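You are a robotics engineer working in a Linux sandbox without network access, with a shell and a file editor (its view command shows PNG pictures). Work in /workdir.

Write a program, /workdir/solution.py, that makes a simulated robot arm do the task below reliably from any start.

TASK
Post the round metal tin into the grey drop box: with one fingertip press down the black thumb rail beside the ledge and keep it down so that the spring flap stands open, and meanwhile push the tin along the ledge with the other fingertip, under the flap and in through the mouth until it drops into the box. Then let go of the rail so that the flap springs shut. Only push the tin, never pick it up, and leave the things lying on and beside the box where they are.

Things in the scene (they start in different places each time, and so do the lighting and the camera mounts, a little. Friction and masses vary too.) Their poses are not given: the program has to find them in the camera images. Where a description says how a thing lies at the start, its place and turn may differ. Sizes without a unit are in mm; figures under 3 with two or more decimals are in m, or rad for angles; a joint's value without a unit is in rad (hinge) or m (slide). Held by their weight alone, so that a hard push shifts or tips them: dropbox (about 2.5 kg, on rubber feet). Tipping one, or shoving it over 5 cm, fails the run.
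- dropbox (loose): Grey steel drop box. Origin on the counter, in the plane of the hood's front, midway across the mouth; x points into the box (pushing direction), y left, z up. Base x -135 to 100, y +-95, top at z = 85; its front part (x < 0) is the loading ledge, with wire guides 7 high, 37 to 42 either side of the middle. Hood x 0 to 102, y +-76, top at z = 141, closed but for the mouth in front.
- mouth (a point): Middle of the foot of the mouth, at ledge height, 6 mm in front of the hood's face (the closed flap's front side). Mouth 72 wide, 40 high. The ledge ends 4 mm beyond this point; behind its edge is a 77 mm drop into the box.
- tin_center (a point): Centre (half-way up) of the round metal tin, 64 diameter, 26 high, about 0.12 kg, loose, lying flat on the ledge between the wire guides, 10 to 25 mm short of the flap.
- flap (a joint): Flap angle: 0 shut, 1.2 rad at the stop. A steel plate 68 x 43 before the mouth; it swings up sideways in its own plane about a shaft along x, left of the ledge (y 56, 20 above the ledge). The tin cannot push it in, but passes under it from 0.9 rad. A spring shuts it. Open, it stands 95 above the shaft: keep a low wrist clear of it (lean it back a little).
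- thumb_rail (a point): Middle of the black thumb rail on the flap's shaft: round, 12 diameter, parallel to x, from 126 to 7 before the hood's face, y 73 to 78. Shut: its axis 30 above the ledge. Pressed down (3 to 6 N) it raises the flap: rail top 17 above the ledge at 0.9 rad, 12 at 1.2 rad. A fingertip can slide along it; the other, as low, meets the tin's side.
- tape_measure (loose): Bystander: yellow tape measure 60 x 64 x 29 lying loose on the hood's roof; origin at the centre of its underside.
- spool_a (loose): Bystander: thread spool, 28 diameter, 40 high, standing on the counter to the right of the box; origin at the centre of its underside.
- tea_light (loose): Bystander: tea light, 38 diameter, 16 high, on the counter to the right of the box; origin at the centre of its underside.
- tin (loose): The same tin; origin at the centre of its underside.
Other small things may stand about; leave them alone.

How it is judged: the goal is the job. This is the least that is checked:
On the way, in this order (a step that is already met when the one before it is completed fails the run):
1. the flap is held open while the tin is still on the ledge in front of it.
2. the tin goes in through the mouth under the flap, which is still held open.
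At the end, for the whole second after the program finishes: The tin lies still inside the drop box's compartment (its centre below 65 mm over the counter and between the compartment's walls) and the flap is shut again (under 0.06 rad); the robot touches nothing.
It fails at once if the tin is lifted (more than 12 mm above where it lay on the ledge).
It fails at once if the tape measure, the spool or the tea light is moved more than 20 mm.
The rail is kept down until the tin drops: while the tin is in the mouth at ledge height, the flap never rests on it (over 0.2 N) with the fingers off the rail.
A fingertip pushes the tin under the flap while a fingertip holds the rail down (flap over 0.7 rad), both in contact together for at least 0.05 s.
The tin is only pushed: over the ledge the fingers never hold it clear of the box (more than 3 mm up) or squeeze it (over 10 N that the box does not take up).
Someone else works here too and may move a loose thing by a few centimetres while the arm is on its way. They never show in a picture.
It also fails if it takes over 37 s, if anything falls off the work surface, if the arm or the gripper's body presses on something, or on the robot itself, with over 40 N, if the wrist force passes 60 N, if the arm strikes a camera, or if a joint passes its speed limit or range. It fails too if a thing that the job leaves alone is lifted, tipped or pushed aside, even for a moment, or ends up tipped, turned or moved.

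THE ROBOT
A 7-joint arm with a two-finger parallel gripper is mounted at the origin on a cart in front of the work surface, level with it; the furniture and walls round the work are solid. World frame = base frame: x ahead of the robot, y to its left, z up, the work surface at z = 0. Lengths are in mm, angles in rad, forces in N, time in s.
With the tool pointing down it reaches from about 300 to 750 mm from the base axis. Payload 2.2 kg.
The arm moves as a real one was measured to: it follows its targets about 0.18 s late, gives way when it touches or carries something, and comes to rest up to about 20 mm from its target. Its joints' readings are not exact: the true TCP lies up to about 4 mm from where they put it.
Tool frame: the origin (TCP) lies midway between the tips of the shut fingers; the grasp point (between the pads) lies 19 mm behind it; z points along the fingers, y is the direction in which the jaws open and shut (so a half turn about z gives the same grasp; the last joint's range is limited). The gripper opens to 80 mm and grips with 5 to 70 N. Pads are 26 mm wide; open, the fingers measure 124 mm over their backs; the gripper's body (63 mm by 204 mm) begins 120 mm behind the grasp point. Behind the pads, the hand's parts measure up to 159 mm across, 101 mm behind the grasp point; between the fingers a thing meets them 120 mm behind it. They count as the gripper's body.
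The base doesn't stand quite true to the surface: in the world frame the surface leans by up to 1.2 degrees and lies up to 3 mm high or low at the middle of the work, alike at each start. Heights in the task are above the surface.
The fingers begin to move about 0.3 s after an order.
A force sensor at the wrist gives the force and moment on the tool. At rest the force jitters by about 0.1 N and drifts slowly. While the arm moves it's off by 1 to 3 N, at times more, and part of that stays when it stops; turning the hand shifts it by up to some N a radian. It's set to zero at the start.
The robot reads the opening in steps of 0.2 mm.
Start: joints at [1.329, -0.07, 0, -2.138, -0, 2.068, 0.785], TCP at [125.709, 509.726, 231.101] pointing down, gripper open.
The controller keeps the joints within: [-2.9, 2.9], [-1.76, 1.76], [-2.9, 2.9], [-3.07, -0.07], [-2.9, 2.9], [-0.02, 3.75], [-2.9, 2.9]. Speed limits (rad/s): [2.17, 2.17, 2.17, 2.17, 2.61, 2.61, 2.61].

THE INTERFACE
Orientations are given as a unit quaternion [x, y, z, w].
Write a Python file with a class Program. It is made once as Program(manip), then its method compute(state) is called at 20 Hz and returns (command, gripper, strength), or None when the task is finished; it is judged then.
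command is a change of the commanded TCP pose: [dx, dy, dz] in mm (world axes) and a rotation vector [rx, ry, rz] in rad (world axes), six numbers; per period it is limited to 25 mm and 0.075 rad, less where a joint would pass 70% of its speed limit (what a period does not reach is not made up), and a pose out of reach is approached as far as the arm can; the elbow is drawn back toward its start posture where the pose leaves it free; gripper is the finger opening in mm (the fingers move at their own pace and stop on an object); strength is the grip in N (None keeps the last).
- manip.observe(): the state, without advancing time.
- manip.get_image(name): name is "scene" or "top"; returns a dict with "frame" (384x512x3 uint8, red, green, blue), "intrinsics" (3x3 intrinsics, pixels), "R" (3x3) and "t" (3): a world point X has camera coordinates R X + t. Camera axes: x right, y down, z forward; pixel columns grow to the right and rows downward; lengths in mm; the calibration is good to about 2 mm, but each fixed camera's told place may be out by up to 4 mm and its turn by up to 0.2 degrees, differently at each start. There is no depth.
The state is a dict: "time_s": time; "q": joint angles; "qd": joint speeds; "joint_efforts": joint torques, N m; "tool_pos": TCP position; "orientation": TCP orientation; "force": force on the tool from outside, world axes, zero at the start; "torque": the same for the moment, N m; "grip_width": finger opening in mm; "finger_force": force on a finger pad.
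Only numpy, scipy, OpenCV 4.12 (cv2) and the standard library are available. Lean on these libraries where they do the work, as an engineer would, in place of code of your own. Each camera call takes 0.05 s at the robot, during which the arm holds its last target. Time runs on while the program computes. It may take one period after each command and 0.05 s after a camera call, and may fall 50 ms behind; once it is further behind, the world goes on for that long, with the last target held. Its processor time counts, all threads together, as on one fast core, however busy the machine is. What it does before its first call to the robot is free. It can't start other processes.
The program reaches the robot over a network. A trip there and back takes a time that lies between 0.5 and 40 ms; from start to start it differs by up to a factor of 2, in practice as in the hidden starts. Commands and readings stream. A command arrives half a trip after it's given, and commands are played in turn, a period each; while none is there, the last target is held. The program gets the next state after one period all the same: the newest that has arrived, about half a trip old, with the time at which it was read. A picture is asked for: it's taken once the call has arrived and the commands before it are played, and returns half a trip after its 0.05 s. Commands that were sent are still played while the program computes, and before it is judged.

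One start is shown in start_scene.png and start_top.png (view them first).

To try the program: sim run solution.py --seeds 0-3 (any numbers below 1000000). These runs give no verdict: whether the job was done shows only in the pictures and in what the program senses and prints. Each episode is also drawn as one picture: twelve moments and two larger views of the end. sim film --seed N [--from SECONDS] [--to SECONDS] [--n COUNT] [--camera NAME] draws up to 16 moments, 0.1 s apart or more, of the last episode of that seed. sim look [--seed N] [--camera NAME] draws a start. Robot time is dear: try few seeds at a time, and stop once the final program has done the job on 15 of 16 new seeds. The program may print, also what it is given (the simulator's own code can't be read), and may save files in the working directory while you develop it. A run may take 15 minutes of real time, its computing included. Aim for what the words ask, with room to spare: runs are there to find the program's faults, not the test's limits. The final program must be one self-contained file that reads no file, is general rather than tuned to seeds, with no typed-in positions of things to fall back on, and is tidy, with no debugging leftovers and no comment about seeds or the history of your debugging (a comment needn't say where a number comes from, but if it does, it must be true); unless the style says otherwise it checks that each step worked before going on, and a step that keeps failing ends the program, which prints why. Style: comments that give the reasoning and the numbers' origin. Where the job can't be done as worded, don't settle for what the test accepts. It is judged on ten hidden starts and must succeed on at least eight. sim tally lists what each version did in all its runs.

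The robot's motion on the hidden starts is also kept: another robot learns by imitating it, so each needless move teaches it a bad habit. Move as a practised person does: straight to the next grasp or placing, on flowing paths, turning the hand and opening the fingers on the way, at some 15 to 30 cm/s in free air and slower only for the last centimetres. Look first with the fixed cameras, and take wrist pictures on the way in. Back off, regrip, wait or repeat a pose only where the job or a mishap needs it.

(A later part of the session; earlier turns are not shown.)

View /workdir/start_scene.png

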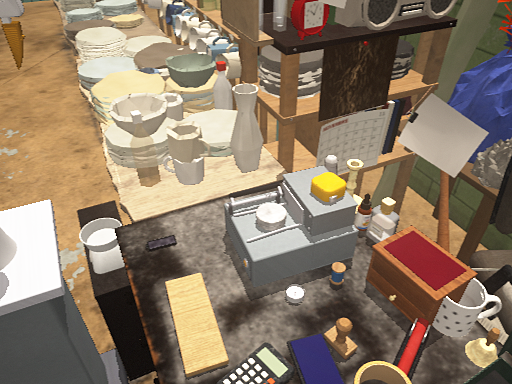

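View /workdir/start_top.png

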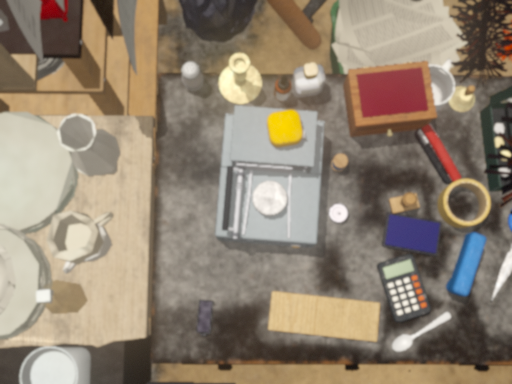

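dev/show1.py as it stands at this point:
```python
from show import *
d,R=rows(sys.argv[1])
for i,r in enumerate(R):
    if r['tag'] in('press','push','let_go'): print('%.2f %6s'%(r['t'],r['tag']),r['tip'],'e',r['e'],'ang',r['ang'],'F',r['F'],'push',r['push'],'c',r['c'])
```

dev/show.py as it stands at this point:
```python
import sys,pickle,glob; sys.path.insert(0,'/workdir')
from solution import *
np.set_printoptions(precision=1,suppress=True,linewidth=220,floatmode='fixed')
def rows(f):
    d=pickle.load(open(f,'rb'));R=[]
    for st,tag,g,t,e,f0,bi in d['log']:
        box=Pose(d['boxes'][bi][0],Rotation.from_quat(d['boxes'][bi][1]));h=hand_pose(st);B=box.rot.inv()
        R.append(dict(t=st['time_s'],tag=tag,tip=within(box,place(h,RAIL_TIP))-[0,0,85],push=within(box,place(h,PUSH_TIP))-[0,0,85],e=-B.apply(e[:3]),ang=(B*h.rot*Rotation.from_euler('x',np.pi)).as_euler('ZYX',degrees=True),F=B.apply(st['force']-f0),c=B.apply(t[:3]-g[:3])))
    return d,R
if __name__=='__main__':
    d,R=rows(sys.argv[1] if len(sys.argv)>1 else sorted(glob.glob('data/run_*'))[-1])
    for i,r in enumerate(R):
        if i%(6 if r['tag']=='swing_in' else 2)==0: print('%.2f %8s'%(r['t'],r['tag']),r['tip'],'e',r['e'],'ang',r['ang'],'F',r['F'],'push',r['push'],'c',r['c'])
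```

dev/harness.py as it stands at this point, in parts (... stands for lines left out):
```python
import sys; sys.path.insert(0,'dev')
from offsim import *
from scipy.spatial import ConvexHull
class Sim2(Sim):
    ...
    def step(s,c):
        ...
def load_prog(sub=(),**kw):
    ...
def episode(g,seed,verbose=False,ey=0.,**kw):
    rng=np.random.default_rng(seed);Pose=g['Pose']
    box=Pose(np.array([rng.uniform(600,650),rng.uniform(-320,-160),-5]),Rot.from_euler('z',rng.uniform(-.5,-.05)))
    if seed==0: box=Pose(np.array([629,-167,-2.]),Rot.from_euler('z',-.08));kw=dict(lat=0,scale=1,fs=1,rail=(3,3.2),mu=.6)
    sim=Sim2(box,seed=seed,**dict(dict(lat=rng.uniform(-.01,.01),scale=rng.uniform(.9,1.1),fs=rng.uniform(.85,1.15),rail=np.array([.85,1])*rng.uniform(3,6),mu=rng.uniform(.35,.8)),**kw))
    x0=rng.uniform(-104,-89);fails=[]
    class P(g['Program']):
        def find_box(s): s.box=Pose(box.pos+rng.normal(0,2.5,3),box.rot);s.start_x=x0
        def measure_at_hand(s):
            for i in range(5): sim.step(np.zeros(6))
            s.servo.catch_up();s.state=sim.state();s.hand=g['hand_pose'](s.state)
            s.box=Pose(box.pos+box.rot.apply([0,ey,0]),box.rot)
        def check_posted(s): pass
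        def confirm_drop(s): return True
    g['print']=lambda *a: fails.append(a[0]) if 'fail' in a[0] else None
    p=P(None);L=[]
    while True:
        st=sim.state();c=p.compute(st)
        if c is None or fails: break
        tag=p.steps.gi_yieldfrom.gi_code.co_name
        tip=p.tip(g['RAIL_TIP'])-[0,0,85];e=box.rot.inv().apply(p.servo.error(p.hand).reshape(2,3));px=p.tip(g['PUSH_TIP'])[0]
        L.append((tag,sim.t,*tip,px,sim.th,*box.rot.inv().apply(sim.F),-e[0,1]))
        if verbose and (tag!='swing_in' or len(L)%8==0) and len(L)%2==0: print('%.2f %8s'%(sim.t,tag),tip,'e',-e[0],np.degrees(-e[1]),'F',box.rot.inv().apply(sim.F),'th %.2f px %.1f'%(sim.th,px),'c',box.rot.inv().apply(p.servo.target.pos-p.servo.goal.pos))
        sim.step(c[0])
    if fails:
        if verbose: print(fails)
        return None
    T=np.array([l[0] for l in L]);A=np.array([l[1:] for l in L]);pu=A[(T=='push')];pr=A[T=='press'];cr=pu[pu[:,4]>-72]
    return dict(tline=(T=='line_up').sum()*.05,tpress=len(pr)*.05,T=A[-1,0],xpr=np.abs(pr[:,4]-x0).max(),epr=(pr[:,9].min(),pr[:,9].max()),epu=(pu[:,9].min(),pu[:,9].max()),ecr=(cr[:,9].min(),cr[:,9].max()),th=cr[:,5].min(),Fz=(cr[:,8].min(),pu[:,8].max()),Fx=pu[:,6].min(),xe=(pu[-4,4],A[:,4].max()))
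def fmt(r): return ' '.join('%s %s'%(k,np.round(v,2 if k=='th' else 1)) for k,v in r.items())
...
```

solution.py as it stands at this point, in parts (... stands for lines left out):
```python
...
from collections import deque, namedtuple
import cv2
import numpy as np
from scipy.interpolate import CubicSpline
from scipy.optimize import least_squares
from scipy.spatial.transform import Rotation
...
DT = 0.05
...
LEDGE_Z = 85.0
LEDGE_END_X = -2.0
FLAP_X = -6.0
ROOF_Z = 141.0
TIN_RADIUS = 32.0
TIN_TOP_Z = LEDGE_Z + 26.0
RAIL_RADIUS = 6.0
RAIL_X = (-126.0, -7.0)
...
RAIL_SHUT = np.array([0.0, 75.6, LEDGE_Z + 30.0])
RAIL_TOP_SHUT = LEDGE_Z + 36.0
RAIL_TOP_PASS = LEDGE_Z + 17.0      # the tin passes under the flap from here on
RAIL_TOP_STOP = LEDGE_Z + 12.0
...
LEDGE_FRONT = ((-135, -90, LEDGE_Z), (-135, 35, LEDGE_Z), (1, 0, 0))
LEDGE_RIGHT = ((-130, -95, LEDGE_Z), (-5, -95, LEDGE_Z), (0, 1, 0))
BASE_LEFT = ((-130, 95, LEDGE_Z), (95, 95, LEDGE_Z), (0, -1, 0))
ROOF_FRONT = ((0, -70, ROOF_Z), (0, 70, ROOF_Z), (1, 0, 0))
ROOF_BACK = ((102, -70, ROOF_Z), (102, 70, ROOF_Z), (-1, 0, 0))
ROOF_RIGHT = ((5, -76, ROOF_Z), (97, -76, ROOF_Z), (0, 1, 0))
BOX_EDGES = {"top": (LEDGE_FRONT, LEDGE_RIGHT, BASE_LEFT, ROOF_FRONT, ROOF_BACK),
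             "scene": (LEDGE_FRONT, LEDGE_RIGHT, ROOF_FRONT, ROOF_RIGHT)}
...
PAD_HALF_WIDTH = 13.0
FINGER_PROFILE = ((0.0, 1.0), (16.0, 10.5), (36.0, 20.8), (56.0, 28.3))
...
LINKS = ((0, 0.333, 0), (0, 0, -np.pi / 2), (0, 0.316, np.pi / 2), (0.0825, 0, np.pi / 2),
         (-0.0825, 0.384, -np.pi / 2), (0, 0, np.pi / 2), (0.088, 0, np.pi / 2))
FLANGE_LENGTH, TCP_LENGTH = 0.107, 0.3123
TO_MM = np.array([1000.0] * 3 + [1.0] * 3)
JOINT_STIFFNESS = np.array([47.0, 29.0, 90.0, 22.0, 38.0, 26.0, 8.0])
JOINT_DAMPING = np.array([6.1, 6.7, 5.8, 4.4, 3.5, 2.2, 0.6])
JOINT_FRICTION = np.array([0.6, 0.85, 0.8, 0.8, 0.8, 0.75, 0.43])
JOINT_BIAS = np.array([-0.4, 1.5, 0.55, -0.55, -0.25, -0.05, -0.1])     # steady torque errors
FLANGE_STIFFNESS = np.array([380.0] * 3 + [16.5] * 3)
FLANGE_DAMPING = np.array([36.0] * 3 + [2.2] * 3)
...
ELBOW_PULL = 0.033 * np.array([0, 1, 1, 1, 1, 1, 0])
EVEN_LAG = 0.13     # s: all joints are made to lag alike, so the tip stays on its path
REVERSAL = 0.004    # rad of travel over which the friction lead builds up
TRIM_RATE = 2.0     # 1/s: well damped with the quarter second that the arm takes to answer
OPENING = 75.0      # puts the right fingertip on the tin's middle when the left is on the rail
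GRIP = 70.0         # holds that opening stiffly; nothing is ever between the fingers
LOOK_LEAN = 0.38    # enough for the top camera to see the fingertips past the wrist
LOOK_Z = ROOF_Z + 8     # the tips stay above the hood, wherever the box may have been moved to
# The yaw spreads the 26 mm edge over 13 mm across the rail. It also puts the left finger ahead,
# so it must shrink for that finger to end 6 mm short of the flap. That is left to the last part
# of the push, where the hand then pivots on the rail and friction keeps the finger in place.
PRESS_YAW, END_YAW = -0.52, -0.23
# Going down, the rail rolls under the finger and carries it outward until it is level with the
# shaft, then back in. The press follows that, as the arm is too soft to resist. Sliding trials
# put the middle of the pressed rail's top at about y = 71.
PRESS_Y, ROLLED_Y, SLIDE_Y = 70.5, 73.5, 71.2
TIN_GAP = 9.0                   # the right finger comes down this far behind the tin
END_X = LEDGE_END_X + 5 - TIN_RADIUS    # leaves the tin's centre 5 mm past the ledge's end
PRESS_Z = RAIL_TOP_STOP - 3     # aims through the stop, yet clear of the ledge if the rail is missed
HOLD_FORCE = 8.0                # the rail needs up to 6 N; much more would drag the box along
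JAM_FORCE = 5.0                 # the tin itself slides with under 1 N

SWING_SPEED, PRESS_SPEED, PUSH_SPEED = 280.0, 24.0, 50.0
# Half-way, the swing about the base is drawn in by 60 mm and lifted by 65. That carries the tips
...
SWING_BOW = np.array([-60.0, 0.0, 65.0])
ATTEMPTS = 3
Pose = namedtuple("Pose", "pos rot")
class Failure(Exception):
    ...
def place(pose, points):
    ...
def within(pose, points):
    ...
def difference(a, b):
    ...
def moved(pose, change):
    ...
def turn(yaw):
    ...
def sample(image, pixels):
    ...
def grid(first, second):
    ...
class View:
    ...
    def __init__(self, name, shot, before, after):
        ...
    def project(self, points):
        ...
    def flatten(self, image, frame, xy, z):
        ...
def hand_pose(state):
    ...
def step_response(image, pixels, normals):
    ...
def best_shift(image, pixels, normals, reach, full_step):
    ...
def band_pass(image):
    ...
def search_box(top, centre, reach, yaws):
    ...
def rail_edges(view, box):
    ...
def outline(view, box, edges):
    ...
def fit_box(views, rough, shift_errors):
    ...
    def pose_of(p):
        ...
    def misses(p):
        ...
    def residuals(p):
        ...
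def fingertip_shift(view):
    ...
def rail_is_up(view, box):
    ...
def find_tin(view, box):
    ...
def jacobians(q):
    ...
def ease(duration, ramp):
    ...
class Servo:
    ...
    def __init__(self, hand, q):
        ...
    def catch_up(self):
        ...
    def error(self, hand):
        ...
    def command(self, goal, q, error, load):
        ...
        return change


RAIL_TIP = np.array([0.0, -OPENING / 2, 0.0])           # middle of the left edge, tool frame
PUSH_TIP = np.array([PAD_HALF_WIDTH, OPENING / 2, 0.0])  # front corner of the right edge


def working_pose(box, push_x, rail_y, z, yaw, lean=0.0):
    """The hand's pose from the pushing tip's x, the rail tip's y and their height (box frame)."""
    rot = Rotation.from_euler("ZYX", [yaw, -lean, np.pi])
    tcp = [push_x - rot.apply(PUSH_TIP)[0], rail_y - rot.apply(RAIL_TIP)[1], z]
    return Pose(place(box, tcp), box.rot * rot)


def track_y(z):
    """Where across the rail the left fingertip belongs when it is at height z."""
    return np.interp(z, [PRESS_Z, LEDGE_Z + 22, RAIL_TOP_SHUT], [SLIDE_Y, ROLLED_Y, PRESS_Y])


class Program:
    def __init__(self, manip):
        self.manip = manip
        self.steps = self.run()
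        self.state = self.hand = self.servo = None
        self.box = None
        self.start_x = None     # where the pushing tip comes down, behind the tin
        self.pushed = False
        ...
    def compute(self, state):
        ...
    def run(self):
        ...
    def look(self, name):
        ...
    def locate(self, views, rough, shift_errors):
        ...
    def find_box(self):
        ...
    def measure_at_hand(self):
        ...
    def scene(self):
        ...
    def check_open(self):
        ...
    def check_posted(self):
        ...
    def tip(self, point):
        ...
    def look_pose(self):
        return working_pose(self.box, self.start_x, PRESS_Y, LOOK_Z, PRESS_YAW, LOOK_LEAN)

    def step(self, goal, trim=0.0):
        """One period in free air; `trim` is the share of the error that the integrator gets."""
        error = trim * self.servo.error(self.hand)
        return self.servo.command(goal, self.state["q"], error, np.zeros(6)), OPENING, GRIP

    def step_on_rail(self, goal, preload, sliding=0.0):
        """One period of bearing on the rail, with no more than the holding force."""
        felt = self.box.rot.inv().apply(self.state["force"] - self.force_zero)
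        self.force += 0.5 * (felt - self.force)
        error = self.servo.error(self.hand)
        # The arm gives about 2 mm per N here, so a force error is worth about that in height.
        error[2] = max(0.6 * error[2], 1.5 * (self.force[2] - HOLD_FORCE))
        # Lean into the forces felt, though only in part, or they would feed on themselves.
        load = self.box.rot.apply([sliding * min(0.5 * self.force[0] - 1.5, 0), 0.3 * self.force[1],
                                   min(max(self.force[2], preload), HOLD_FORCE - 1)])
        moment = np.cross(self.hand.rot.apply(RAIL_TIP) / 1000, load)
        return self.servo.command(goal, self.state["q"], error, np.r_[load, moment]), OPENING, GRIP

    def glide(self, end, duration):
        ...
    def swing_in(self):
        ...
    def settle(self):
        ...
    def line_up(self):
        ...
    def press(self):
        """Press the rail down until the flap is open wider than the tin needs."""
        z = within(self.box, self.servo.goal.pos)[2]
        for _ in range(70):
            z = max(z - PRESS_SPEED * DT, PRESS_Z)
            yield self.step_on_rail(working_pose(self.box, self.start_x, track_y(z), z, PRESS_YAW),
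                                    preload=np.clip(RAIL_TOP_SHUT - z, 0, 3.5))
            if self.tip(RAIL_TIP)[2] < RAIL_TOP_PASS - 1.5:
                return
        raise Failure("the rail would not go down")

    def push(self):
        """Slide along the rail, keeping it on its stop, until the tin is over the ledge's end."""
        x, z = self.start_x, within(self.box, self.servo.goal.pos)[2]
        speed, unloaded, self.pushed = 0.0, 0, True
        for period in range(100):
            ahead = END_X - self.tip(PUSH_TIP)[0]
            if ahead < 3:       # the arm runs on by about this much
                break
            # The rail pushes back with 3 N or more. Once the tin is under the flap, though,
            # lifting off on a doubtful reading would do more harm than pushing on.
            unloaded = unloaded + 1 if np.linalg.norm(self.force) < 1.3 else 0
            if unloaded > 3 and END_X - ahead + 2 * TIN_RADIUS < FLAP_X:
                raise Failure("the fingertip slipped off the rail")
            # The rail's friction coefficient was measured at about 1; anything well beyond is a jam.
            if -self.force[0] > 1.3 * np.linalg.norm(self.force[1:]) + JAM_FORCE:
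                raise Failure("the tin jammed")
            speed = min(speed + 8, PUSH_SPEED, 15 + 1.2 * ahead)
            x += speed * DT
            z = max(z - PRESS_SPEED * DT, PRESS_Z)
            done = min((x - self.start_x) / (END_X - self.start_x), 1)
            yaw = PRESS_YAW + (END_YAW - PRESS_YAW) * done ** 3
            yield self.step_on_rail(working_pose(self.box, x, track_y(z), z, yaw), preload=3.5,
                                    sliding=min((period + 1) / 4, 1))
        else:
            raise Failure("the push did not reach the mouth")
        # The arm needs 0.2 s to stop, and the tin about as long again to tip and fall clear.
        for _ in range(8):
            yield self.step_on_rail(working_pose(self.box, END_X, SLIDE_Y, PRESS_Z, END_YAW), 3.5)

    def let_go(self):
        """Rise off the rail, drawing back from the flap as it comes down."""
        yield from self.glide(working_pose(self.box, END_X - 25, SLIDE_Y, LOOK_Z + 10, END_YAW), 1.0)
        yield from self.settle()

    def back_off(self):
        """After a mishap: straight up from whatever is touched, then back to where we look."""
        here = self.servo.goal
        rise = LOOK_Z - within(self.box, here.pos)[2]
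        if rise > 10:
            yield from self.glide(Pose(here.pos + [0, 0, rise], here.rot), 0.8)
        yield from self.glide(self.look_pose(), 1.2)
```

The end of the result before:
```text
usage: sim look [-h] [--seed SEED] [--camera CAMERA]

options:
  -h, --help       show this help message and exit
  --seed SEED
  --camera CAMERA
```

```bash
cd /workdir && for f in data/run_1799215694_1815.pkl data/run_1799216073_2101.pkl; do echo $f; python3 dev/show1.py $f | grep -v let_go | awk 'NR>22 && NR%2==0' | cut -c1-170; done; cat dev/exp.py | tail -40
```

View /tmp/s9.png

```text
data/run_1799215694_1815.pkl
7.08  press [-80.9  71.1  17.6] e [-2.1 -0.2 -0.2] ang [-25.2   0.2   0.3] F [0.5 1.7 2.9] push [-101.2   -2.3   17.1] c [-3.7 -3.8 -7.8]
7.18   push [-80.9  70.9  15.3] e [-2.1 -0.4 -0.1] ang [-25.3   0.2   0.3] F [-0.0  1.5  2.6] push [-101.1   -2.5   14.9] c [-1.1 -3.7 -7.2]
7.28   push [-80.7  70.6  13.2] e [-1.9 -0.6  0.2] ang [-25.3   0.2   0.3] F [0.0 0.5 3.2] push [-101.0   -2.7   12.7] c [ 6.3 -2.7 -5.0]
7.38   push [-80.3  70.1  11.3] e [-1.9 -1.2  0.6] ang [-25.3   0.2   0.3] F [-1.2  0.1  4.0] push [-100.6   -3.3   10.9] c [ 7.4 -1.3 -3.8]
7.48   push [-79.5  69.9  10.3] e [-2.8 -1.3  0.9] ang [-25.3   0.2   0.3] F [-3.0  0.0  4.7] push [-99.9  -3.4   9.9] c [ 7.7  0.0 -4.4]
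7.58   push [-76.4  70.6  10.8] e [-2.6 -0.7  1.6] ang [-25.2   0.0   0.4] F [-2.8 -0.4  3.9] push [-96.6  -2.8  10.3] c [ 9.6  1.0 -3.3]
7.68   push [-71.1  71.8  11.2] e [-1.4  0.5  1.9] ang [-25.0  -0.2   0.5] F [-2.4 -1.1  4.0] push [-91.0  -1.7  10.7] c [ 9.2  2.1 -3.6]
7.78   push [-64.9  73.2  11.1] e [0.5 1.9 1.8] ang [-24.8  -0.4   0.5] F [-2.4 -0.8  3.9] push [-84.5  -0.4  10.6] c [ 8.5  2.0 -4.1]
7.88   push [-59.5  74.9  10.7] e [1.9 3.6 1.4] ang [-24.1  -0.5   0.5] F [-2.0  0.2  3.5] push [-78.3   1.1  10.2] c [ 8.0 -0.1 -3.6]
7.98   push [-55.5  76.6   9.9] e [2.3 5.3 0.5] ang [-23.0  -0.4   0.5] F [-1.9  0.8  3.4] push [-72.9   2.5   9.3] c [ 7.0 -2.0 -3.4]
8.08   push [-52.0  77.9   8.9] e [ 2.5  6.4 -0.4] ang [-21.8  -0.4   0.5] F [-1.4  2.0  2.4] push [-67.7   3.4   8.4] c [ 5.5 -5.7 -3.4]
8.18   push [-49.1  78.5   8.0] e [ 2.1  6.9 -1.3] ang [-20.4  -0.2   0.4] F [-1.3  2.5  1.9] push [-63.1   3.6   7.4] c [ 4.2 -8.7 -3.5]
8.28   push [-47.7  77.9   7.0] e [ 0.2  6.2 -2.3] ang [-19.0   0.0   0.4] F [-2.3  3.3  1.8] push [-59.8   2.7   6.5] c [  5.1 -12.0  -2.8]
8.38   push [-47.1  77.2   6.3] e [-2.4  5.4 -2.9] ang [-17.5   0.4   0.3] F [-2.9  4.7  2.6] push [-57.3   1.8   5.8] c [  6.6 -15.9  -2.0]
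8.48   push [-45.6  76.8   6.3] e [-4.3  4.9 -2.9] ang [-16.3   0.5   0.3] F [-3.2  5.7  1.6] push [-54.1   1.2   5.8] c [  7.8 -19.4  -1.3]
8.58   push [-43.1  76.4   6.3] e [-5.5  4.4 -2.9] ang [-15.2   0.6   0.3] F [-3.8  6.8  1.5] push [-50.2   0.6   5.8] c [  9.9 -22.9  -0.4]
8.68   push [-39.8  76.0   6.5] e [-5.7  3.9 -2.7] ang [-14.3   0.6   0.3] F [-4.2  7.4  1.4] push [-45.7   0.1   6.0] c [ 11.6 -25.7   0.3]
8.78   push [-35.5  75.4   7.0] e [-5.0  3.3 -2.2] ang [-13.7   0.4   0.3] F [-4.4  8.4  2.0] push [-40.6  -0.5   6.6] c [ 12.5 -28.3   0.8]
8.88   push [-30.2  74.5   8.2] e [-3.1  2.2 -0.9] ang [-13.4   0.2   0.2] F [-4.1  7.4  2.9] push [-34.9  -1.5   7.9] c [ 12.6 -28.1   1.0]
8.98   push [-22.6  68.8  11.2] e [ 1.4 -3.5  2.3] ang [-13.3  -0.5  -0.1] F [-0.6  2.3  2.4] push [-27.2  -7.2  11.4] c [-10.0 -18.1  -0.6]
9.08   push [-21.2  65.0  12.3] e [ 1.4 -7.3  3.5] ang [-13.1  -0.4  -0.2] F [-3.0  7.2  4.0] push [-25.6 -10.9  12.7] c [-10.2 -22.4  -0.9]
9.18   push [-22.0  65.6  11.7] e [ 1.7 -6.7  2.8] ang [-13.1  -0.3  -0.2] F [2.5 3.8 3.7] push [-26.4 -10.4  12.0] c [-10.8 -16.1  -2.0]
9.28   push [-22.2  65.3  11.6] e [ 2.4 -7.0  2.7] ang [-13.1  -0.3  -0.2] F [2.7 4.6 3.5] push [-26.5 -10.7  11.9] c [-11.0 -15.1  -1.9]
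data/run_1799216073_2101.pkl
6.98  press [-75.5  75.3  19.5] e [0.5 2.4 1.3] ang [-29.8  -0.0   0.1] F [0.9 2.4 2.6] push [-101.6    3.8   19.5] c [-4.3 -3.7 -6.6]
7.08  press [-75.8  74.9  17.1] e [0.2 2.3 1.3] ang [-29.9  -0.0   0.1] F [1.0 2.2 2.7] push [-101.8    3.4   17.1] c [-4.4 -4.3 -6.6]
7.18   push [-76.0  74.1  14.7] e [-0.0  2.0  1.2] ang [-30.0   0.0   0.1] F [0.7 2.4 2.5] push [-102.1    2.6   14.6] c [-4.6 -5.9 -6.7]
7.28   push [-76.1  73.2  12.2] e [-0.2  1.5  1.0] ang [-30.0   0.1   0.1] F [1.0 2.1 2.6] push [-102.4    1.8   12.1] c [-3.0 -6.8 -6.3]
7.38   push [-76.1  72.6  10.0] e [-0.2  1.2  0.8] ang [-29.9   0.1   0.1] F [0.8 2.0 2.6] push [-102.2    1.1    9.9] c [-0.4 -7.3 -5.1]
7.48   push [-76.5  71.9   8.7] e [-0.6  0.5  0.5] ang [-29.1   0.1   0.1] F [1.3 2.4 3.1] push [-101.6    0.1    8.6] c [-2.4 -7.2 -4.6]
7.58   push [-75.7  72.0   9.2] e [-0.4  0.6  1.0] ang [-28.2   0.0   0.2] F [0.2 1.9 2.8] push [-99.7  -0.2   8.9] c [-4.2 -6.9 -4.2]
7.68   push [-75.2  72.0   8.9] e [-1.3  0.6  0.7] ang [-27.2   0.0   0.2] F [-1.2  2.2  3.7] push [-98.0  -0.7   8.5] c [-4.2 -7.0 -4.3]
7.78   push [-75.2  72.1   8.7] e [-3.1  0.7  0.6] ang [-26.3   0.2   0.2] F [-1.5  1.7  3.7] push [-96.7  -0.9   8.4] c [-4.1 -6.8 -4.5]
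7.88   push [-74.7  71.9   9.0] e [-4.6  0.5  0.9] ang [-25.3   0.4   0.1] F [-1.7  1.8  4.0] push [-95.0  -1.5   8.8] c [-3.8 -6.7 -4.7]
7.98   push [-74.3  71.9   8.7] e [-6.0  0.5  0.7] ang [-24.4   0.6   0.0] F [-2.9  1.9  4.6] push [-93.5  -1.8   8.6] c [-3.6 -6.8 -5.5]
8.08   push [-74.0  71.9   8.7] e [-6.8  0.5  0.7] ang [-23.4   0.7  -0.1] F [-2.8  2.0  4.9] push [-91.9  -2.1   8.6] c [-6.5 -6.1 -5.3]
8.18   push [-74.0  71.9   8.5] e [-7.0  0.5  0.6] ang [-22.5   0.7  -0.1] F [-2.7  1.6  5.3] push [-90.7  -2.3   8.5] c [-8.1 -5.2 -3.9]
8.28   push [-74.5  72.0   8.4] e [-6.6  0.6  0.5] ang [-21.6   0.7  -0.1] F [-1.9  2.0  5.6] push [-90.1  -2.5   8.4] c [-5.2 -5.8 -5.1]
8.38   push [-74.7  71.8   8.5] e [-3.9  0.5  0.5] ang [-20.8   0.6  -0.1] F [-1.5  1.8  5.8] push [-89.1  -2.9   8.4] c [-4.2 -5.8 -5.4]
8.48   push [-75.0  71.9   8.0] e [ 0.5  0.5 -0.0] ang [-19.9   0.2   0.1] F [-0.8  2.5  6.3] push [-88.3  -3.0   7.9] c [-4.2 -6.2 -6.4]
8.58   push [-75.7  71.9   8.3] e [5.7 0.6 0.1] ang [-19.0  -0.4   0.2] F [1.4 2.6 5.2] push [-87.8  -3.2   8.1] c [-4.2 -6.4 -5.4]
8.68   push [-76.9  71.9   8.3] e [10.6  0.5  0.1] ang [-18.2  -1.0   0.3] F [2.9 2.7 5.1] push [-88.0  -3.4   8.1] c [-4.9 -6.7 -4.8]
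8.78   push [-79.1  71.6   8.6] e [14.6  0.3  0.4] ang [-17.3  -1.4   0.3] F [3.4 2.4 4.6] push [-88.9  -3.8   8.5] c [-6.6 -6.7 -4.0]
8.88   push [-83.3  70.8   9.0] e [16.0 -0.6  0.8] ang [-16.5  -1.5   0.3] F [3.7 1.6 4.2] push [-92.2  -4.8   9.0] c [-8.8 -6.3 -3.7]
8.98   push [-89.1  69.4   9.3] e [14.7 -1.9  1.2] ang [-16.2  -1.3   0.2] F [4.1 1.1 4.0] push [-97.5  -6.2   9.4] c [-10.9  -5.6  -3.5]
9.08   push [-95.1  68.0   9.4] e [12.1 -3.4  1.3] ang [-16.0  -1.1   0.1] F [2.8 1.3 3.9] push [-103.3   -7.7    9.6] c [-12.6  -5.0  -3.3]
9.18   push [-100.7   66.7    9.2] e [ 8.9 -4.7  1.2] ang [-15.9  -0.9  -0.1] F [ 2.7 -0.0  3.8] push [-108.8   -8.9    9.5] c [-12.0  -3.7  -3.8]
9.28   push [-105.0   65.7    9.1] e [ 5.9 -5.7  1.2] ang [-15.8  -0.8  -0.2] F [ 1.1 -2.0  4.4] push [-112.9  -10.0    9.5] c [-8.4 -2.6 -6.3]
9.38   push [-107.5   62.8    9.2] e [ 3.5 -8.6  1.5] ang [-15.7  -0.7  -0.4] F [-0.4 -4.2  4.8] push [-115.2  -12.9    9.9] c [-10.7   0.7  -7.5]
9.48   push [-108.5   61.8    8.1] e [ 1.2 -9.6  0.4] ang [-15.7  -0.6  -0.5] F [ 1.5 -3.3  3.4] push [-116.3  -13.9    8.9] c [-12.2   3.1  -6.0]
9.58   push [-108.7   62.1    7.5] e [-1.2 -9.2 -0.2] ang [-15.6  -0.4  -0.5] F [ 2.0 -4.9  3.2] push [-116.3  -13.6    8.2] c [-12.2   6.2  -6.2]
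9.68   push [-108.5   62.2    7.7] e [-4.3 -8.9  0.1] ang [-15.6   0.1  -0.6] F [ 0.7 -5.7  3.1] push [-116.1  -13.5    8.5] c [-11.6   8.9  -6.3]
9.78   push [-108.3   62.4    7.6] e [-8.2 -8.7  0.0] ang [-15.6   0.6  -0.6] F [-1.2 -6.6  3.4] push [-115.9  -13.4    8.3] c [-10.5  11.8  -6.3]
9.88   push [-108.1   62.4    7.0] e [-12.7  -8.6  -0.5] ang [-15.6   1.2  -0.7] F [-3.0 -7.8  3.9] push [-115.7  -13.3    7.7] c [-8.8 14.7 -6.5]
9.98   push [-107.9   62.5    6.1] e [-17.3  -8.3  -1.3] ang [-15.5   1.8  -0.8] F [-4.9 -8.7  4.0] push [-115.4  -13.2    6.8] c [-6.3 17.5 -7.0]
10.08   push [-105.4   62.6    5.8] e [-19.8  -8.2  -1.6] ang [-15.4   2.0  -0.9] F [-5.4 -8.9  4.2] push [-112.8  -13.2    6.5] c [-3.1 19.7 -6.8]
        here = self.servo.goal
        rise = LOOK_Z - within(self.box, here.pos)[2]
        if rise > 10:
            yield from self.glide(Pose(here.pos + [0, 0, rise], here.rot), 0.8)
        yield from self.glide(self.look_pose(), 1.2)


import pickle as _pk, time as _t, os as _os
_P = Program
class Program(_P):
    def __init__(s, m):
        super().__init__(m); s._log = []; s._ims = []; s._boxes = []
    def look(s, name):
        v = super().look(name); s._ims.append((name, v.rgb.astype(np.uint8), v.matrix, v.eye, v.axis, v.hand.pos, v.hand.rot.as_quat(), v.opening, s.state['time_s'])); s._views = getattr(s, '_views', []) + [v]; return v
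    def locate(s, views, rough, e):
        pre = [v.shift.copy() for v in views]
        try: super().locate(views, rough, e)
        finally:
            if s.box is not None:
                s._boxes.append((s.box.pos, s.box.rot.as_quat()))
                print('box', s.box.pos.round(1), s.box.rot.as_euler('ZYX', degrees=True).round(1), 'pre', np.round(pre, 1).tolist(), 'post', np.round([v.shift for v in views], 1).tolist(), 'x0', s.start_x)
    def compute(s, st):
        c = super().compute(st)
        g = s.steps; tag = ''
        while getattr(g, 'gi_yieldfrom', None) is not None and not tag: g = g.gi_yieldfrom; tag = g.gi_code.co_name
        if c is None:
            print(getattr(s, 'checks', ''))
            f = '/workdir/data/run_%d_%d.pkl' % (_t.time(), _os.getpid()); print(f)
            _pk.dump(dict(log=s._log, ims=s._ims, boxes=s._boxes, shifts=[v.shift for v in s._views]), open(f, 'wb'))
        else:
            s._log.append((st, tag, np.r_[s.servo.goal.pos, s.servo.goal.rot.as_quat()], np.r_[s.servo.target.pos, s.servo.target.rot.as_quat()], s.servo.error(s.hand), s.force_zero.copy(), len(s._boxes) - 1))
        return c
    def run(s):
        s.servo = Servo(s.hand, s.state["q"]); s.find_box(); first = s.box; x0 = s.start_x
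        yield from s.swing_in()
        for d in ((0, 0, 0), (45, 0, 0), (30, -35, .12), (0, -45, 0), (-45, 0, 0), (0, 45, -.12), (35, 35, 0)):
            s.box = Pose(first.pos + first.rot.apply([d[0], d[1], 0]), turn(d[2]) * first.rot); s.start_x = x0
            yield from s.glide(s.look_pose(), .8); yield from s.settle()
            try: s.measure_at_hand()
            except Failure as f: print(d, f)
```

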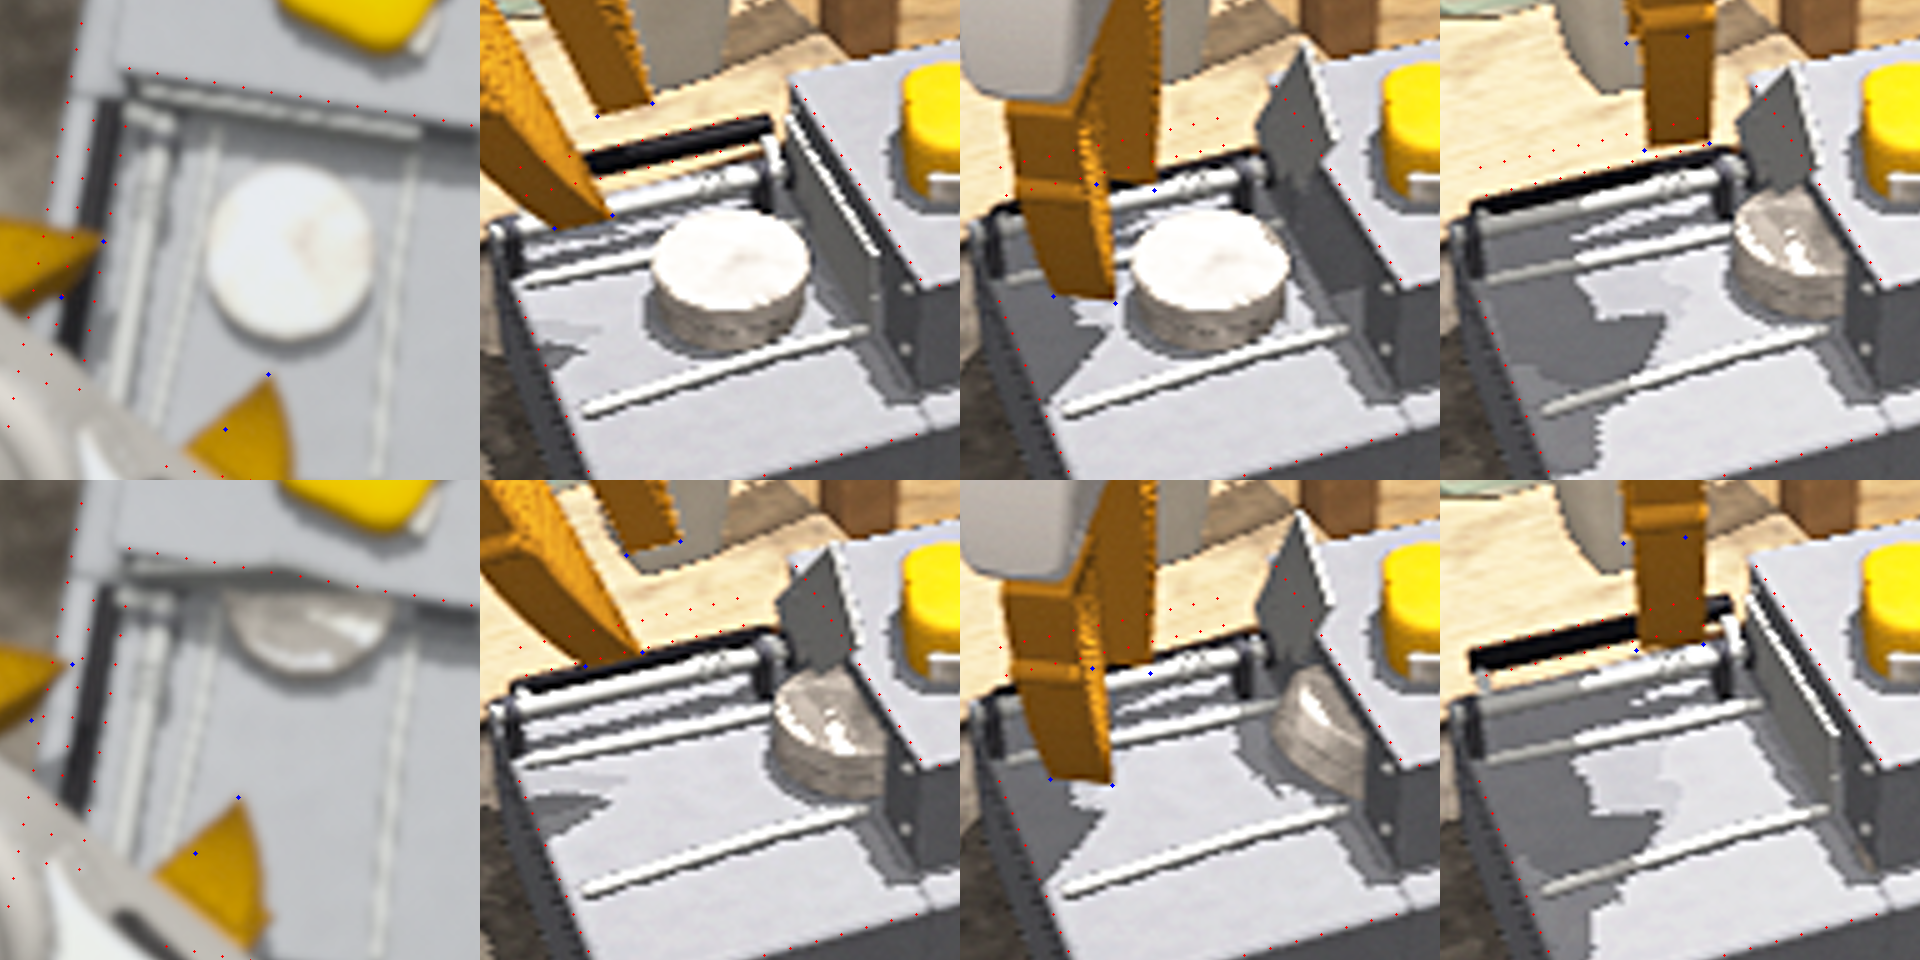

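```bash
cd /workdir && cp solution.py dev/solution_v8.py && python3 - <<'E'
s=open('solution.py').read()
def rep(a,b):
    global s
    assert s.count(a)==1,a
    s=s.replace(a,b)
rep('''PRESS_YAW, END_YAW = -0.52, -0.23
''','''PRESS_YAW = -0.52
PIVOT_X, PIVOT_BLEND = -34.0, 7.0
PRESS_TRIM, PRESS_SIDE, SLIDE_SIDE, PIVOT_TRIM, FIRM, YIELD, ZSHARE, DRAG, DSHARE, PRE = 0.0, 0.0, 0.3, 0.0, 4.0, 1.3, 0.5, 1.5, 0.5, 3.5
''')
rep("END_X = LEDGE_END_X + 5 - TIN_RADIUS ","END_X = LEDGE_END_X + 8 - TIN_RADIUS ")
rep('''def working_pose(box, push_x, rail_y, z, yaw, lean=0.0):
    """The hand's pose from the pushing tip's x, the rail tip's y and their height (box frame)."""
    rot = Rotation.from_euler("ZYX", [yaw, -lean, np.pi])
    tcp = [push_x - rot.apply(PUSH_TIP)[0], rail_y - rot.apply(RAIL_TIP)[1], z]
    return Pose(place(box, tcp), box.rot * rot)
''','''def working_pose(box, push_x, rail_y, z, yaw, lean=0.0):
    """The hand's pose from the pushing tip's x, the rail tip's y and their height (box frame)."""
    rot = Rotation.from_euler("ZYX", [yaw, -lean, np.pi])
    tcp = [push_x - rot.apply(PUSH_TIP)[0], rail_y - rot.apply(RAIL_TIP)[1], z]
    return Pose(place(box, tcp), box.rot * rot)


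def slide_or_pivot(push_x):
    """The yaw that goes with the pushing tip's x, and the share of its speed that is sliding."""
    span, slant = np.hypot(PAD_HALF_WIDTH, OPENING), np.arctan2(PAD_HALF_WIDTH, OPENING)
    unchecked = push_x - span * np.sin(PRESS_YAW + slant)
    sliding = np.clip((PIVOT_X + PIVOT_BLEND - unchecked) / (2 * PIVOT_BLEND), 0, 1)
    rail_x = min(unchecked, PIVOT_X - PIVOT_BLEND * sliding ** 2)
    return np.arcsin((push_x - rail_x) / span) - slant, sliding
''')
a=s.index('    def step_on_rail');b=s.index('    def glide')
s=s[:a]+'''    def step_on_rail(self, goal, preload, sliding=0.0, trim=0.0, side=0.0):
        """One period of bearing on the rail, with no more than the holding force."""
        felt = self.box.rot.inv().apply(self.state["force"] - self.force_zero)
        self.force += 0.5 * (felt - self.force)
        error = self.servo.error(self.hand)
        error[:2] *= max(sliding, trim)
        # The arm gives about 2 mm per N here, so a force error is worth about that in height.
        give = np.clip(YIELD * (self.force[2] - FIRM), 0, 3.5)
        error[2] = max(0.6 * (error[2] + give), 1.5 * (self.force[2] - HOLD_FORCE))
        # Lean into the forces felt, though only in part, or they would feed on themselves.
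        load = self.box.rot.apply([sliding * min(DSHARE * self.force[0] - DRAG, 0), side * self.force[1],
                                   preload + ZSHARE * np.clip(self.force[2] - preload, 0, 3)])
        moment = np.cross(self.hand.rot.apply(RAIL_TIP) / 1000, load)
        return self.servo.command(goal, self.state["q"], error, np.r_[load, moment]), OPENING, GRIP

'''+s[b:]
rep('''preload=np.clip(RAIL_TOP_SHUT - z, 0, 3.5))''','''preload=np.clip(RAIL_TOP_SHUT - z, 0, PRE), trim=PRESS_TRIM, side=PRESS_SIDE)''')
a=s.index('    def push(self)');b=s.index('    def back_off')
s=s[:a]+'''    def push(self):
        """Slide along the rail, keeping it on its stop, until the tin is over the ledge's end."""
        z = within(self.box, self.servo.goal.pos)[2]
        unloaded, self.pushed, ramp = 0, True, 0.35
        for period, share in enumerate(ease((END_X - self.start_x) / PUSH_SPEED + ramp, ramp)):
            # The rail pushes back with 3 N or more. Once the tin is under the flap, though,
            # lifting off on a doubtful reading would do more harm than pushing on.
            unloaded = unloaded + 1 if np.linalg.norm(self.force) < 1.3 else 0
            if unloaded > 3 and self.tip(PUSH_TIP)[0] + 2 * TIN_RADIUS < FLAP_X:
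                raise Failure("the fingertip slipped off the rail")
            # The rail's friction coefficient was measured at about 1; anything well beyond is a jam.
            if -self.force[0] > 1.3 * np.linalg.norm(self.force[1:]) + JAM_FORCE:
                raise Failure("the tin jammed")
            x = self.start_x + share * (END_X - self.start_x)
            z = max(z - PRESS_SPEED * DT, PRESS_Z)
            yaw, sliding = slide_or_pivot(x)
            goal = working_pose(self.box, x, track_y(z), z, yaw)
            yield self.step_on_rail(goal, PRE, sliding * min((period + 1) / 4, 1), PIVOT_TRIM, SLIDE_SIDE * sliding)
        # The arm needs 0.2 s to stop, and the tin about as long again to tip and fall clear.
        for _ in range(8):
            yield self.step_on_rail(goal, PRE)

    def let_go(self):
        """Rise off the rail, drawing back from the flap as it comes down."""
        here = self.servo.goal
        yield from self.glide(Pose(here.pos + self.box.rot.apply([-15, 0, LOOK_Z + 10 - PRESS_Z]), here.rot), 1.0)
        yield from self.settle()

'''+s[b:]
open('solution.py','w').write(s)

h=open('dev/harness.py').read()
h=h.replace("def confirm_drop(s): return True","def check_open(s): pass")
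h=h.replace("rail=np.array([.85,1])*rng.uniform(3,6),mu=rng.uniform(.35,.8)","rail=np.array([.8,1])*[3.2,3.8,4,5.8][seed%4],mu=rng.uniform(.6,1.15)")
h=h.replace("rail=(3,3.2),mu=.6","rail=(2.8,3.8),mu=.9")
h=h.replace("box.rot.apply([0,ey,0])","box.rot.apply([0,ey+1.5,1.7+kw0.get('ez',rng.uniform(-1.5,1.5)*(seed>0))])").replace("    rng=np.random.default_rng(seed);Pose","    kw0={};rng=np.random.default_rng(seed);Pose")
h=h.replace("-e[0,1]))","tip[1]-71+ey))")
a=h.index("    return dict(tline")
b=h.index("def fmt")
h=h[:a]+"""    sl=pu[pu[:,1]<-37];pv=pu[pu[:,1]>=-37];lg=A[T=='let_go']
    if not len(pv): pv=pu[-5:]
    return dict(T=A[-1,0],ypr=(pr[:,9].min(),pr[:,9].max()),ysl=(sl[:,9].min(),sl[:,9].max()),ypv=(pv[:,9].min(),pv[:,9].max()),th=cr[:,5].min(),Fz=(cr[:,8].min(),pu[:,8].max()),Fx=pu[:,6].min(),Fy=(pv[:,7].min(),pv[:,7].max()),xr=(pu[-1,1],pu[:,1].max()),xe=(pu[-1,4],A[:,4].max()),Flg=np.abs(lg[:,6:8]).max())
"""+h[b:]
open('dev/harness.py','w').write(h)
E
OMP_NUM_THREADS=1 python3 dev/harness.py | cut -c1-180; python3 - <<'E'
import sys; sys.path.insert(0,'dev')
from show import *
d=pickle.load(open('data/run_1799216367_2369.pkl','rb'))
B=[Pose(b[0],Rotation.from_quat(b[1])) for b in d['boxes']]
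for b in B: print(within(B[1],place(b,np.array([-40,72,95.]))))
E
```

```text
0.35 swing_in [-590.5  643.5  149.1] e [-1.0  0.5 -0.9] [-0.1  0.1  0.2] F [0.0 0.0 0.0] th 0.00 px -514.4 c [-1.4 -6.6  4.6]
0.75 swing_in [-554.5  630.3  156.5] e [-7.0  3.2 -1.4] [-0.2  0.1  0.7] F [0.0 0.0 0.0] th 0.00 px -478.7 c [-6.2 -4.4  4.3]
1.15 swing_in [-459.7  584.9  171.7] e [-5.3  2.8  0.8] [-0.1  0.2  1.0] F [0.0 0.0 0.0] th 0.00 px -388.0 c [-7.2 -2.7  4.3]
1.55 swing_in [-366.4  523.6  177.1] e [-5.3  3.1  1.5] [-0.0  0.3  1.0] F [0.0 0.0 0.0] th 0.00 px -304.0 c [-7.7 -0.8  4.6]
1.95 swing_in [-281.2  449.6  171.5] e [-5.0  3.7  2.1] [0.0 0.3 1.0] F [0.0 0.0 0.0] th 0.00 px -232.6 c [-7.7  1.2  5.0]
2.35 swing_in [-208.0  364.2  156.2] e [-5.6  4.1  3.4] [0.2 0.2 1.0] F [0.0 0.0 0.0] th 0.00 px -176.6 c [-6.9  3.2  5.6]
2.75 swing_in [-149.0  270.5  134.2] e [-7.4  5.0  6.6] [ 0.4 -0.0  1.1] F [0.0 0.0 0.0] th 0.00 px -136.9 c [-1.0  5.3  1.7]
3.15 swing_in [-99.3 170.7  98.5] e [-4.0  6.6  2.9] [0.1 0.2 1.0] F [0.0 0.0 0.0] th 0.00 px -107.5 c [1.0 3.5 1.3]
3.55 swing_in [-77.4  87.9  66.9] e [-7.1  2.4 -2.2] [0.2 0.3 0.6] F [0.0 0.0 0.0] th 0.00 px -100.8 c [1.4 1.4 1.6]
3.75   settle [-73.8  72.7  61.1] e [-6.9  0.3 -3.6] [0.2 0.2 0.3] F [0.0 0.0 0.0] th 0.00 px -99.8 c [0.9 2.1 1.4]
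4.10  line_up [-73.3  66.8  58.3] e [-5.3  0.9 -2.5] [0.1 0.1 0.4] F [0.0 0.0 0.0] th 0.00 px -99.6 c [1.4 1.3 1.9]
4.20  line_up [-73.1  66.9  58.4] e [-5.0  1.0 -2.4] [0.1 0.1 0.4] F [0.0 0.0 0.0] th 0.00 px -99.3 c [ 3.3 -2.5  4.0]
4.30  line_up [-72.5  67.0  58.8] e [-4.6  1.2 -2.0] [ 0.2 -0.1  0.3] F [0.0 0.0 0.0] th 0.00 px -99.0 c [ 5.0 -2.6  3.9]
4.40  line_up [-70.5  66.5  59.7] e [-2.7  0.7 -0.8] [ 0.0 -0.3 -0.0] F [0.0 0.0 0.0] th 0.00 px -97.3 c [ 6.5 -1.3  3.6]
4.50  line_up [-68.3  65.9  60.0] e [-0.7 -0.1  0.6] [-0.2 -0.4 -0.3] F [0.0 0.0 0.0] th 0.00 px -95.4 c [7.5 0.3 3.4]
4.60  line_up [-66.9  66.2  59.2] e [ 0.6 -0.1  1.4] [-0.4 -0.5 -0.4] F [0.0 0.0 0.0] th 0.00 px -94.0 c [7.7 0.8 3.2]
4.70  line_up [-66.2  67.5  57.3] e [1.2 0.7 1.7] [-0.6 -0.6 -0.4] F [0.0 0.0 0.0] th 0.00 px -93.2 c [ 7.8 -0.3  3.1]
4.80  line_up [-65.7  68.7  55.1] e [1.6 1.3 2.0] [-0.8 -0.7 -0.3] F [0.0 0.0 0.0] th 0.00 px -92.5 c [ 7.8 -2.2  2.9]
4.90  line_up [-65.4  68.7  52.9] e [1.9 0.7 2.3] [-0.9 -0.8 -0.3] F [0.0 0.0 0.0] th 0.00 px -92.0 c [ 7.7 -1.9  2.8]
5.00  line_up [-65.4  67.4  50.4] e [ 1.7 -1.2  2.3] [-0.9 -0.8 -0.2] F [0.0 0.0 0.0] th 0.00 px -91.9 c [ 6.5 -1.0  3.0]
5.10  line_up [-65.6  66.2  47.8] e [ 1.5 -3.0  2.1] [-0.9 -0.8 -0.2] F [0.0 0.0 0.0] th 0.00 px -91.9 c [4.8 0.3 3.6]
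5.20  line_up [-65.6  66.1  45.4] e [ 1.5 -3.7  1.8] [-0.8 -0.8 -0.1] F [0.0 0.0 0.0] th 0.00 px -91.8 c [3.1 1.7 4.2]
5.30  line_up [-65.5  66.6  43.2] e [ 1.6 -3.6  1.0] [-0.6 -0.7 -0.1] F [0.0 0.0 0.0] th 0.00 px -91.6 c [2.1 2.4 4.5]
5.40  line_up [-65.3  67.5  41.6] e [ 1.8 -2.9  0.2] [-0.4 -0.6  0.0] F [0.0 0.0 0.0] th -0.01 px -91.3 c [1.5 2.4 4.7]
5.50  line_up [-65.3  68.3  40.5] e [ 1.8 -2.2 -0.5] [-0.3 -0.5  0.0] F [0.0 0.0 0.0] th -0.01 px -91.3 c [1.0 2.3 5.0]
5.60    press [-65.7  69.2  40.3] e [ 1.4 -1.3 -0.7] [-0.3 -0.3  0.1] F [0.0 0.0 0.0] th -0.01 px -91.6 c [2.6 1.6 4.3]
5.70    press [-66.1  70.0  40.3] e [ 1.1 -0.5 -0.7] [-0.2 -0.2  0.1] F [0.0 0.0 0.0] th -0.01 px -91.9 c [5.3 1.0 2.7]
5.80    press [-66.0  70.6  40.2] e [ 1.2  0.0 -0.1] [-0.1 -0.2  0.2] F [0.0 0.0 0.0] th -0.01 px -91.7 c [2.8 1.0 0.3]
5.90    press [-66.1  70.8  39.6] e [1.1 0.2 1.0] [-0.1 -0.2  0.2] F [0.0 0.0 0.0] th -0.01 px -91.9 c [-1.1  1.0 -5.2]
6.00    press [-66.8  70.8  37.8] e [0.4 0.2 1.6] [-0.0 -0.0  0.2] F [0.0 0.0 0.0] th -0.01 px -92.5 c [-1.8  1.0 -5.6]
6.10    press [-68.1  71.0  33.5] e [-0.9 -0.0 -0.2] [-0.0  0.2  0.2] F [1.5 1.5 4.4] th 0.01 px -93.9 c [-1.8  0.9 -5.5]
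6.20    press [-68.0  73.0  31.1] e [-0.7  1.4 -0.2] [0.0 0.3 0.3] F [ 0.0 -0.4  2.4] th 0.14 px -93.6 c [-1.9  0.7 -5.4]
6.30    press [-68.0  73.8  29.2] e [-0.7  1.7  0.3] [0.0 0.2 0.4] F [-0.2  0.9  3.3] th 0.22 px -93.5 c [-1.9  0.4 -5.1]
6.40    press [-68.0  74.7  27.4] e [-0.8  2.1  0.8] [0.0 0.2 0.3] F [-0.1  1.1  3.3] th 0.30 px -93.7 c [-2.1  0.5 -5.6]
6.50    press [-68.0  75.4  25.4] e [-0.8  2.4  1.2] [0.1 0.1 0.1] F [-0.1  1.1  3.2] th 0.40 px -93.8 c [-2.3  0.4 -5.9]
6.60    press [-68.0  76.0  23.0] e [-0.8  2.8  1.2] [0.1 0.1 0.1] F [-0.0  1.3  3.2] th 0.51 px -93.8 c [-2.3  0.2 -5.8]
6.70    press [-68.0  76.5  20.3] e [-0.8  3.4  0.9] [0.1 0.1 0.1] F [0.1 1.5 3.1] th 0.63 px -93.8 c [-2.2  0.0 -5.3]
6.80    press [-68.0  76.5  17.6] e [-0.9  3.9  0.6] [0.1 0.0 0.1] F [0.0 1.6 3.0] th 0.76 px -93.9 c [-2.3 -0.1 -5.3]
6.90     push [-68.0  76.3  15.1] e [-0.9  4.1  0.4] [0.1 0.0 0.1] F [0.0 1.5 3.0] th 0.88 px -93.9 c [-1.0 -1.8 -5.2]
7.00     push [-68.0  75.8  12.6] e [-0.9  4.1  0.4] [0.1 0.0 0.0] F [-0.1  1.3  3.1] th 1.00 px -94.0 c [ 4.3 -2.6 -3.5]
7.10     push [-67.9  75.0  10.5] e [-0.9  3.6  0.3] [ 0.1  0.0 -0.1] F [-0.9  1.7  3.0] th 1.12 px -94.0 c [ 7.9 -3.8 -1.5]
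7.20     push [-67.9  74.2   9.0] e [-1.6  3.0 -0.2] [ 0.1  0.1 -0.1] F [-1.7  2.1  3.4] th 1.21 px -94.0 c [ 6.2 -4.1 -1.1]
7.30     push [-66.2  73.5   9.0] e [-2.0  2.4 -0.1] [ 0.1 -0.0 -0.2] F [-2.9  1.2  3.4] th 1.21 px -92.4 c [ 8.1 -4.2 -0.4]
7.40     push [-62.3  72.3   9.4] e [-1.9  1.1  0.4] [ 0.1 -0.1 -0.2] F [-2.7  1.0  3.1] th 1.18 px -88.6 c [ 8.4 -3.7 -0.1]
7.50     push [-57.1  71.0  10.0] e [-1.4 -0.1  0.9] [ 0.0 -0.2 -0.3] F [-2.8  0.7  3.2] th 1.15 px -83.4 c [ 8.3 -3.4 -0.3]
7.60     push [-51.7  70.1  10.3] e [-0.9 -1.0  1.2] [ 0.0 -0.3 -0.3] F [-3.0  0.4  3.3] th 1.13 px -78.0 c [ 6.7 -3.1 -0.8]
7.70     push [-46.6  69.8  10.5] e [-0.8 -1.3  1.4] [ 0.0 -0.2 -0.3] F [-3.1  0.2  3.4] th 1.12 px -73.0 c [ 2.8 -3.7 -1.6]
7.80     push [-42.6  69.9  10.3] e [-1.6 -1.2  1.3] [ 0.0 -0.1 -0.4] F [-3.4 -0.4  3.8] th 1.12 px -68.8 c [-0.7 -3.5 -2.5]
7.90     push [-41.2  69.8   9.6] e [-4.1 -1.3  0.7] [ 0.1  0.3 -0.3] F [-3.6 -0.6  4.1] th 1.16 px -66.3 c [-2.0 -3.5 -3.0]
8.00     push [-41.2  69.6   9.0] e [-6.5 -1.5  0.1] [ 0.1  0.6 -0.4] F [-2.7 -0.5  4.1] th 1.20 px -63.8 c [-2.1 -3.6 -3.3]
8.10     push [-41.2  69.6   8.8] e [-7.4 -1.5 -0.1] [ 0.1  0.7 -0.6] F [-2.8 -0.3  4.4] th 1.20 px -59.9 c [-1.9 -3.6 -3.0]
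8.20     push [-41.2  69.7   8.9] e [-7.7 -1.3 -0.0] [ 0.1  0.6 -0.9] F [-2.7 -0.2  4.2] th 1.20 px -55.5 c [-1.8 -3.6 -2.8]
8.30     push [-41.1  69.9   8.9] e [-7.9 -1.2 -0.1] [ 0.1  0.6 -1.2] F [-2.6 -0.1  4.2] th 1.20 px -50.8 c [-1.8 -3.6 -2.8]
8.40     push [-41.1  70.0   8.9] e [-8.0 -1.0 -0.1] [ 0.1  0.5 -1.4] F [-2.6 -0.1  4.0] th 1.20 px -46.1 c [-1.9 -3.4 -2.3]
8.50     push [-41.1  70.2   9.0] e [-8.0 -0.9 -0.1] [ 0.1  0.4 -1.5] F [-2.6 -0.1  4.0] th 1.20 px -41.5 c [-1.9 -3.2 -1.7]
8.60     push [-41.0  70.3   8.9] e [-8.0 -0.8 -0.1] [ 0.1  0.3 -1.5] F [-2.6  0.0  3.9] th 1.20 px -37.8 c [-2.1 -3.2 -2.0]
8.70     push [-41.0  70.4   9.1] e [-7.9 -0.7  0.0] [ 0.1  0.2 -1.4] F [-2.4  0.1  3.8] th 1.20 px -35.6 c [-2.0 -3.1 -1.9]
8.80     push [-41.1  70.5   9.2] e [-7.8 -0.6  0.1] [ 0.1  0.2 -1.1] F [-2.3  0.0  3.8] th 1.19 px -34.6 c [-2.0 -3.1 -2.1]
8.90     push [-41.0  70.6   9.2] e [-7.6 -0.6  0.2] [ 0.1  0.2 -0.9] F [-2.2  0.0  3.8] th 1.19 px -34.2 c [-2.0 -3.1 -2.0]
9.00   let_go [-41.1  70.5   9.2] e [-7.6 -0.7  0.2] [ 0.0  0.2 -0.6] F [-2.0  0.0  3.8] th 1.19 px -34.0 c [ 0.8 -3.1  5.6]
9.10   let_go [-41.0  70.6   9.2] e [-7.3 -0.6  0.2] [ 0.0  0.2 -0.4] F [-2.0  0.1  3.8] th 1.19 px -33.6 c [-1.1 -2.8  7.0]
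9.20   let_go [-40.4  70.6   9.9] e [-6.5 -0.6  0.8] [ 0.0  0.1 -0.3] F [-2.7  0.7  3.1] th 1.16 px -32.7 c [-5.2 -2.3  9.5]
9.30   let_go [-39.2  71.0  11.3] e [-5.1 -0.2  1.3] [-0.0 -0.0 -0.2] F [-2.3  0.8  2.7] th 1.08 px -31.5 c [-8.0 -1.8  8.5]
9.40   let_go [-38.2  71.3  14.5] e [-3.3  0.1  1.4] [-0.0 -0.3 -0.1] F [-1.6  0.6  2.3] th 0.91 px -30.3 c [-10.8  -1.4   7.5]
9.50   let_go [-37.3  70.9  20.3] e [-0.9 -0.3  0.8] [-0.1 -0.6 -0.1] F [-1.3 -0.3  2.2] th 0.59 px -29.5 c [-10.9  -1.3   7.3]
9.60   let_go [-37.5  68.4  28.8] e [ 1.2 -2.8 -0.6] [-0.3 -1.0 -0.1] F [ 0.8 -4.6 -1.0] th 0.11 px -29.7 c [-10.7  -1.2   7.3]
9.70   let_go [-39.5  65.5  38.7] e [ 1.8 -5.7 -2.6] [-0.4 -1.1 -0.3] F [0.0 0.0 0.0] th -0.01 px -31.9 c [-10.3  -1.2   7.6]
9.80   let_go [-42.6  66.2  50.5] e [ 1.5 -5.0 -2.8] [-0.4 -1.0 -0.2] F [0.0 0.0 0.0] th -0.01 px -34.9 c [-10.0  -1.3   8.0]
9.90   let_go [-45.2  66.8  62.6] e [ 1.2 -4.4 -0.7] [-0.4 -1.0 -0.2] F [0.0 0.0 0.0] th -0.01 px -37.5 c [-9.8 -1.3  8.3]
10.00   let_go [-47.2  67.2  71.9] e [ 0.8 -4.0  2.3] [-0.4 -1.1 -0.2] F [0.0 0.0 0.0] th -0.01 px -39.4 c [-9.9 -1.3  8.2]
10.10   let_go [-48.3  67.4  77.3] e [ 0.3 -3.8  4.5] [-0.5 -1.2 -0.1] F [0.0 0.0 0.0] th -0.01 px -40.5 c [-9.9 -1.2  8.2]
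T 10.1 ypr [-1.8  5.6] ysl [-1.4  5.3] ypv [-0.5 -0.4] th 1.12 Fz [3.6 4.4] Fx -3.6 Fy [0.0 0.1] xr [-41.1 -41.0] xe [-34.1 -29.5] Flg 4.6
[-40.9  75.7  88.7]
[-40.0  72.0  95.0]
[-39.7  71.5  92.9]
```

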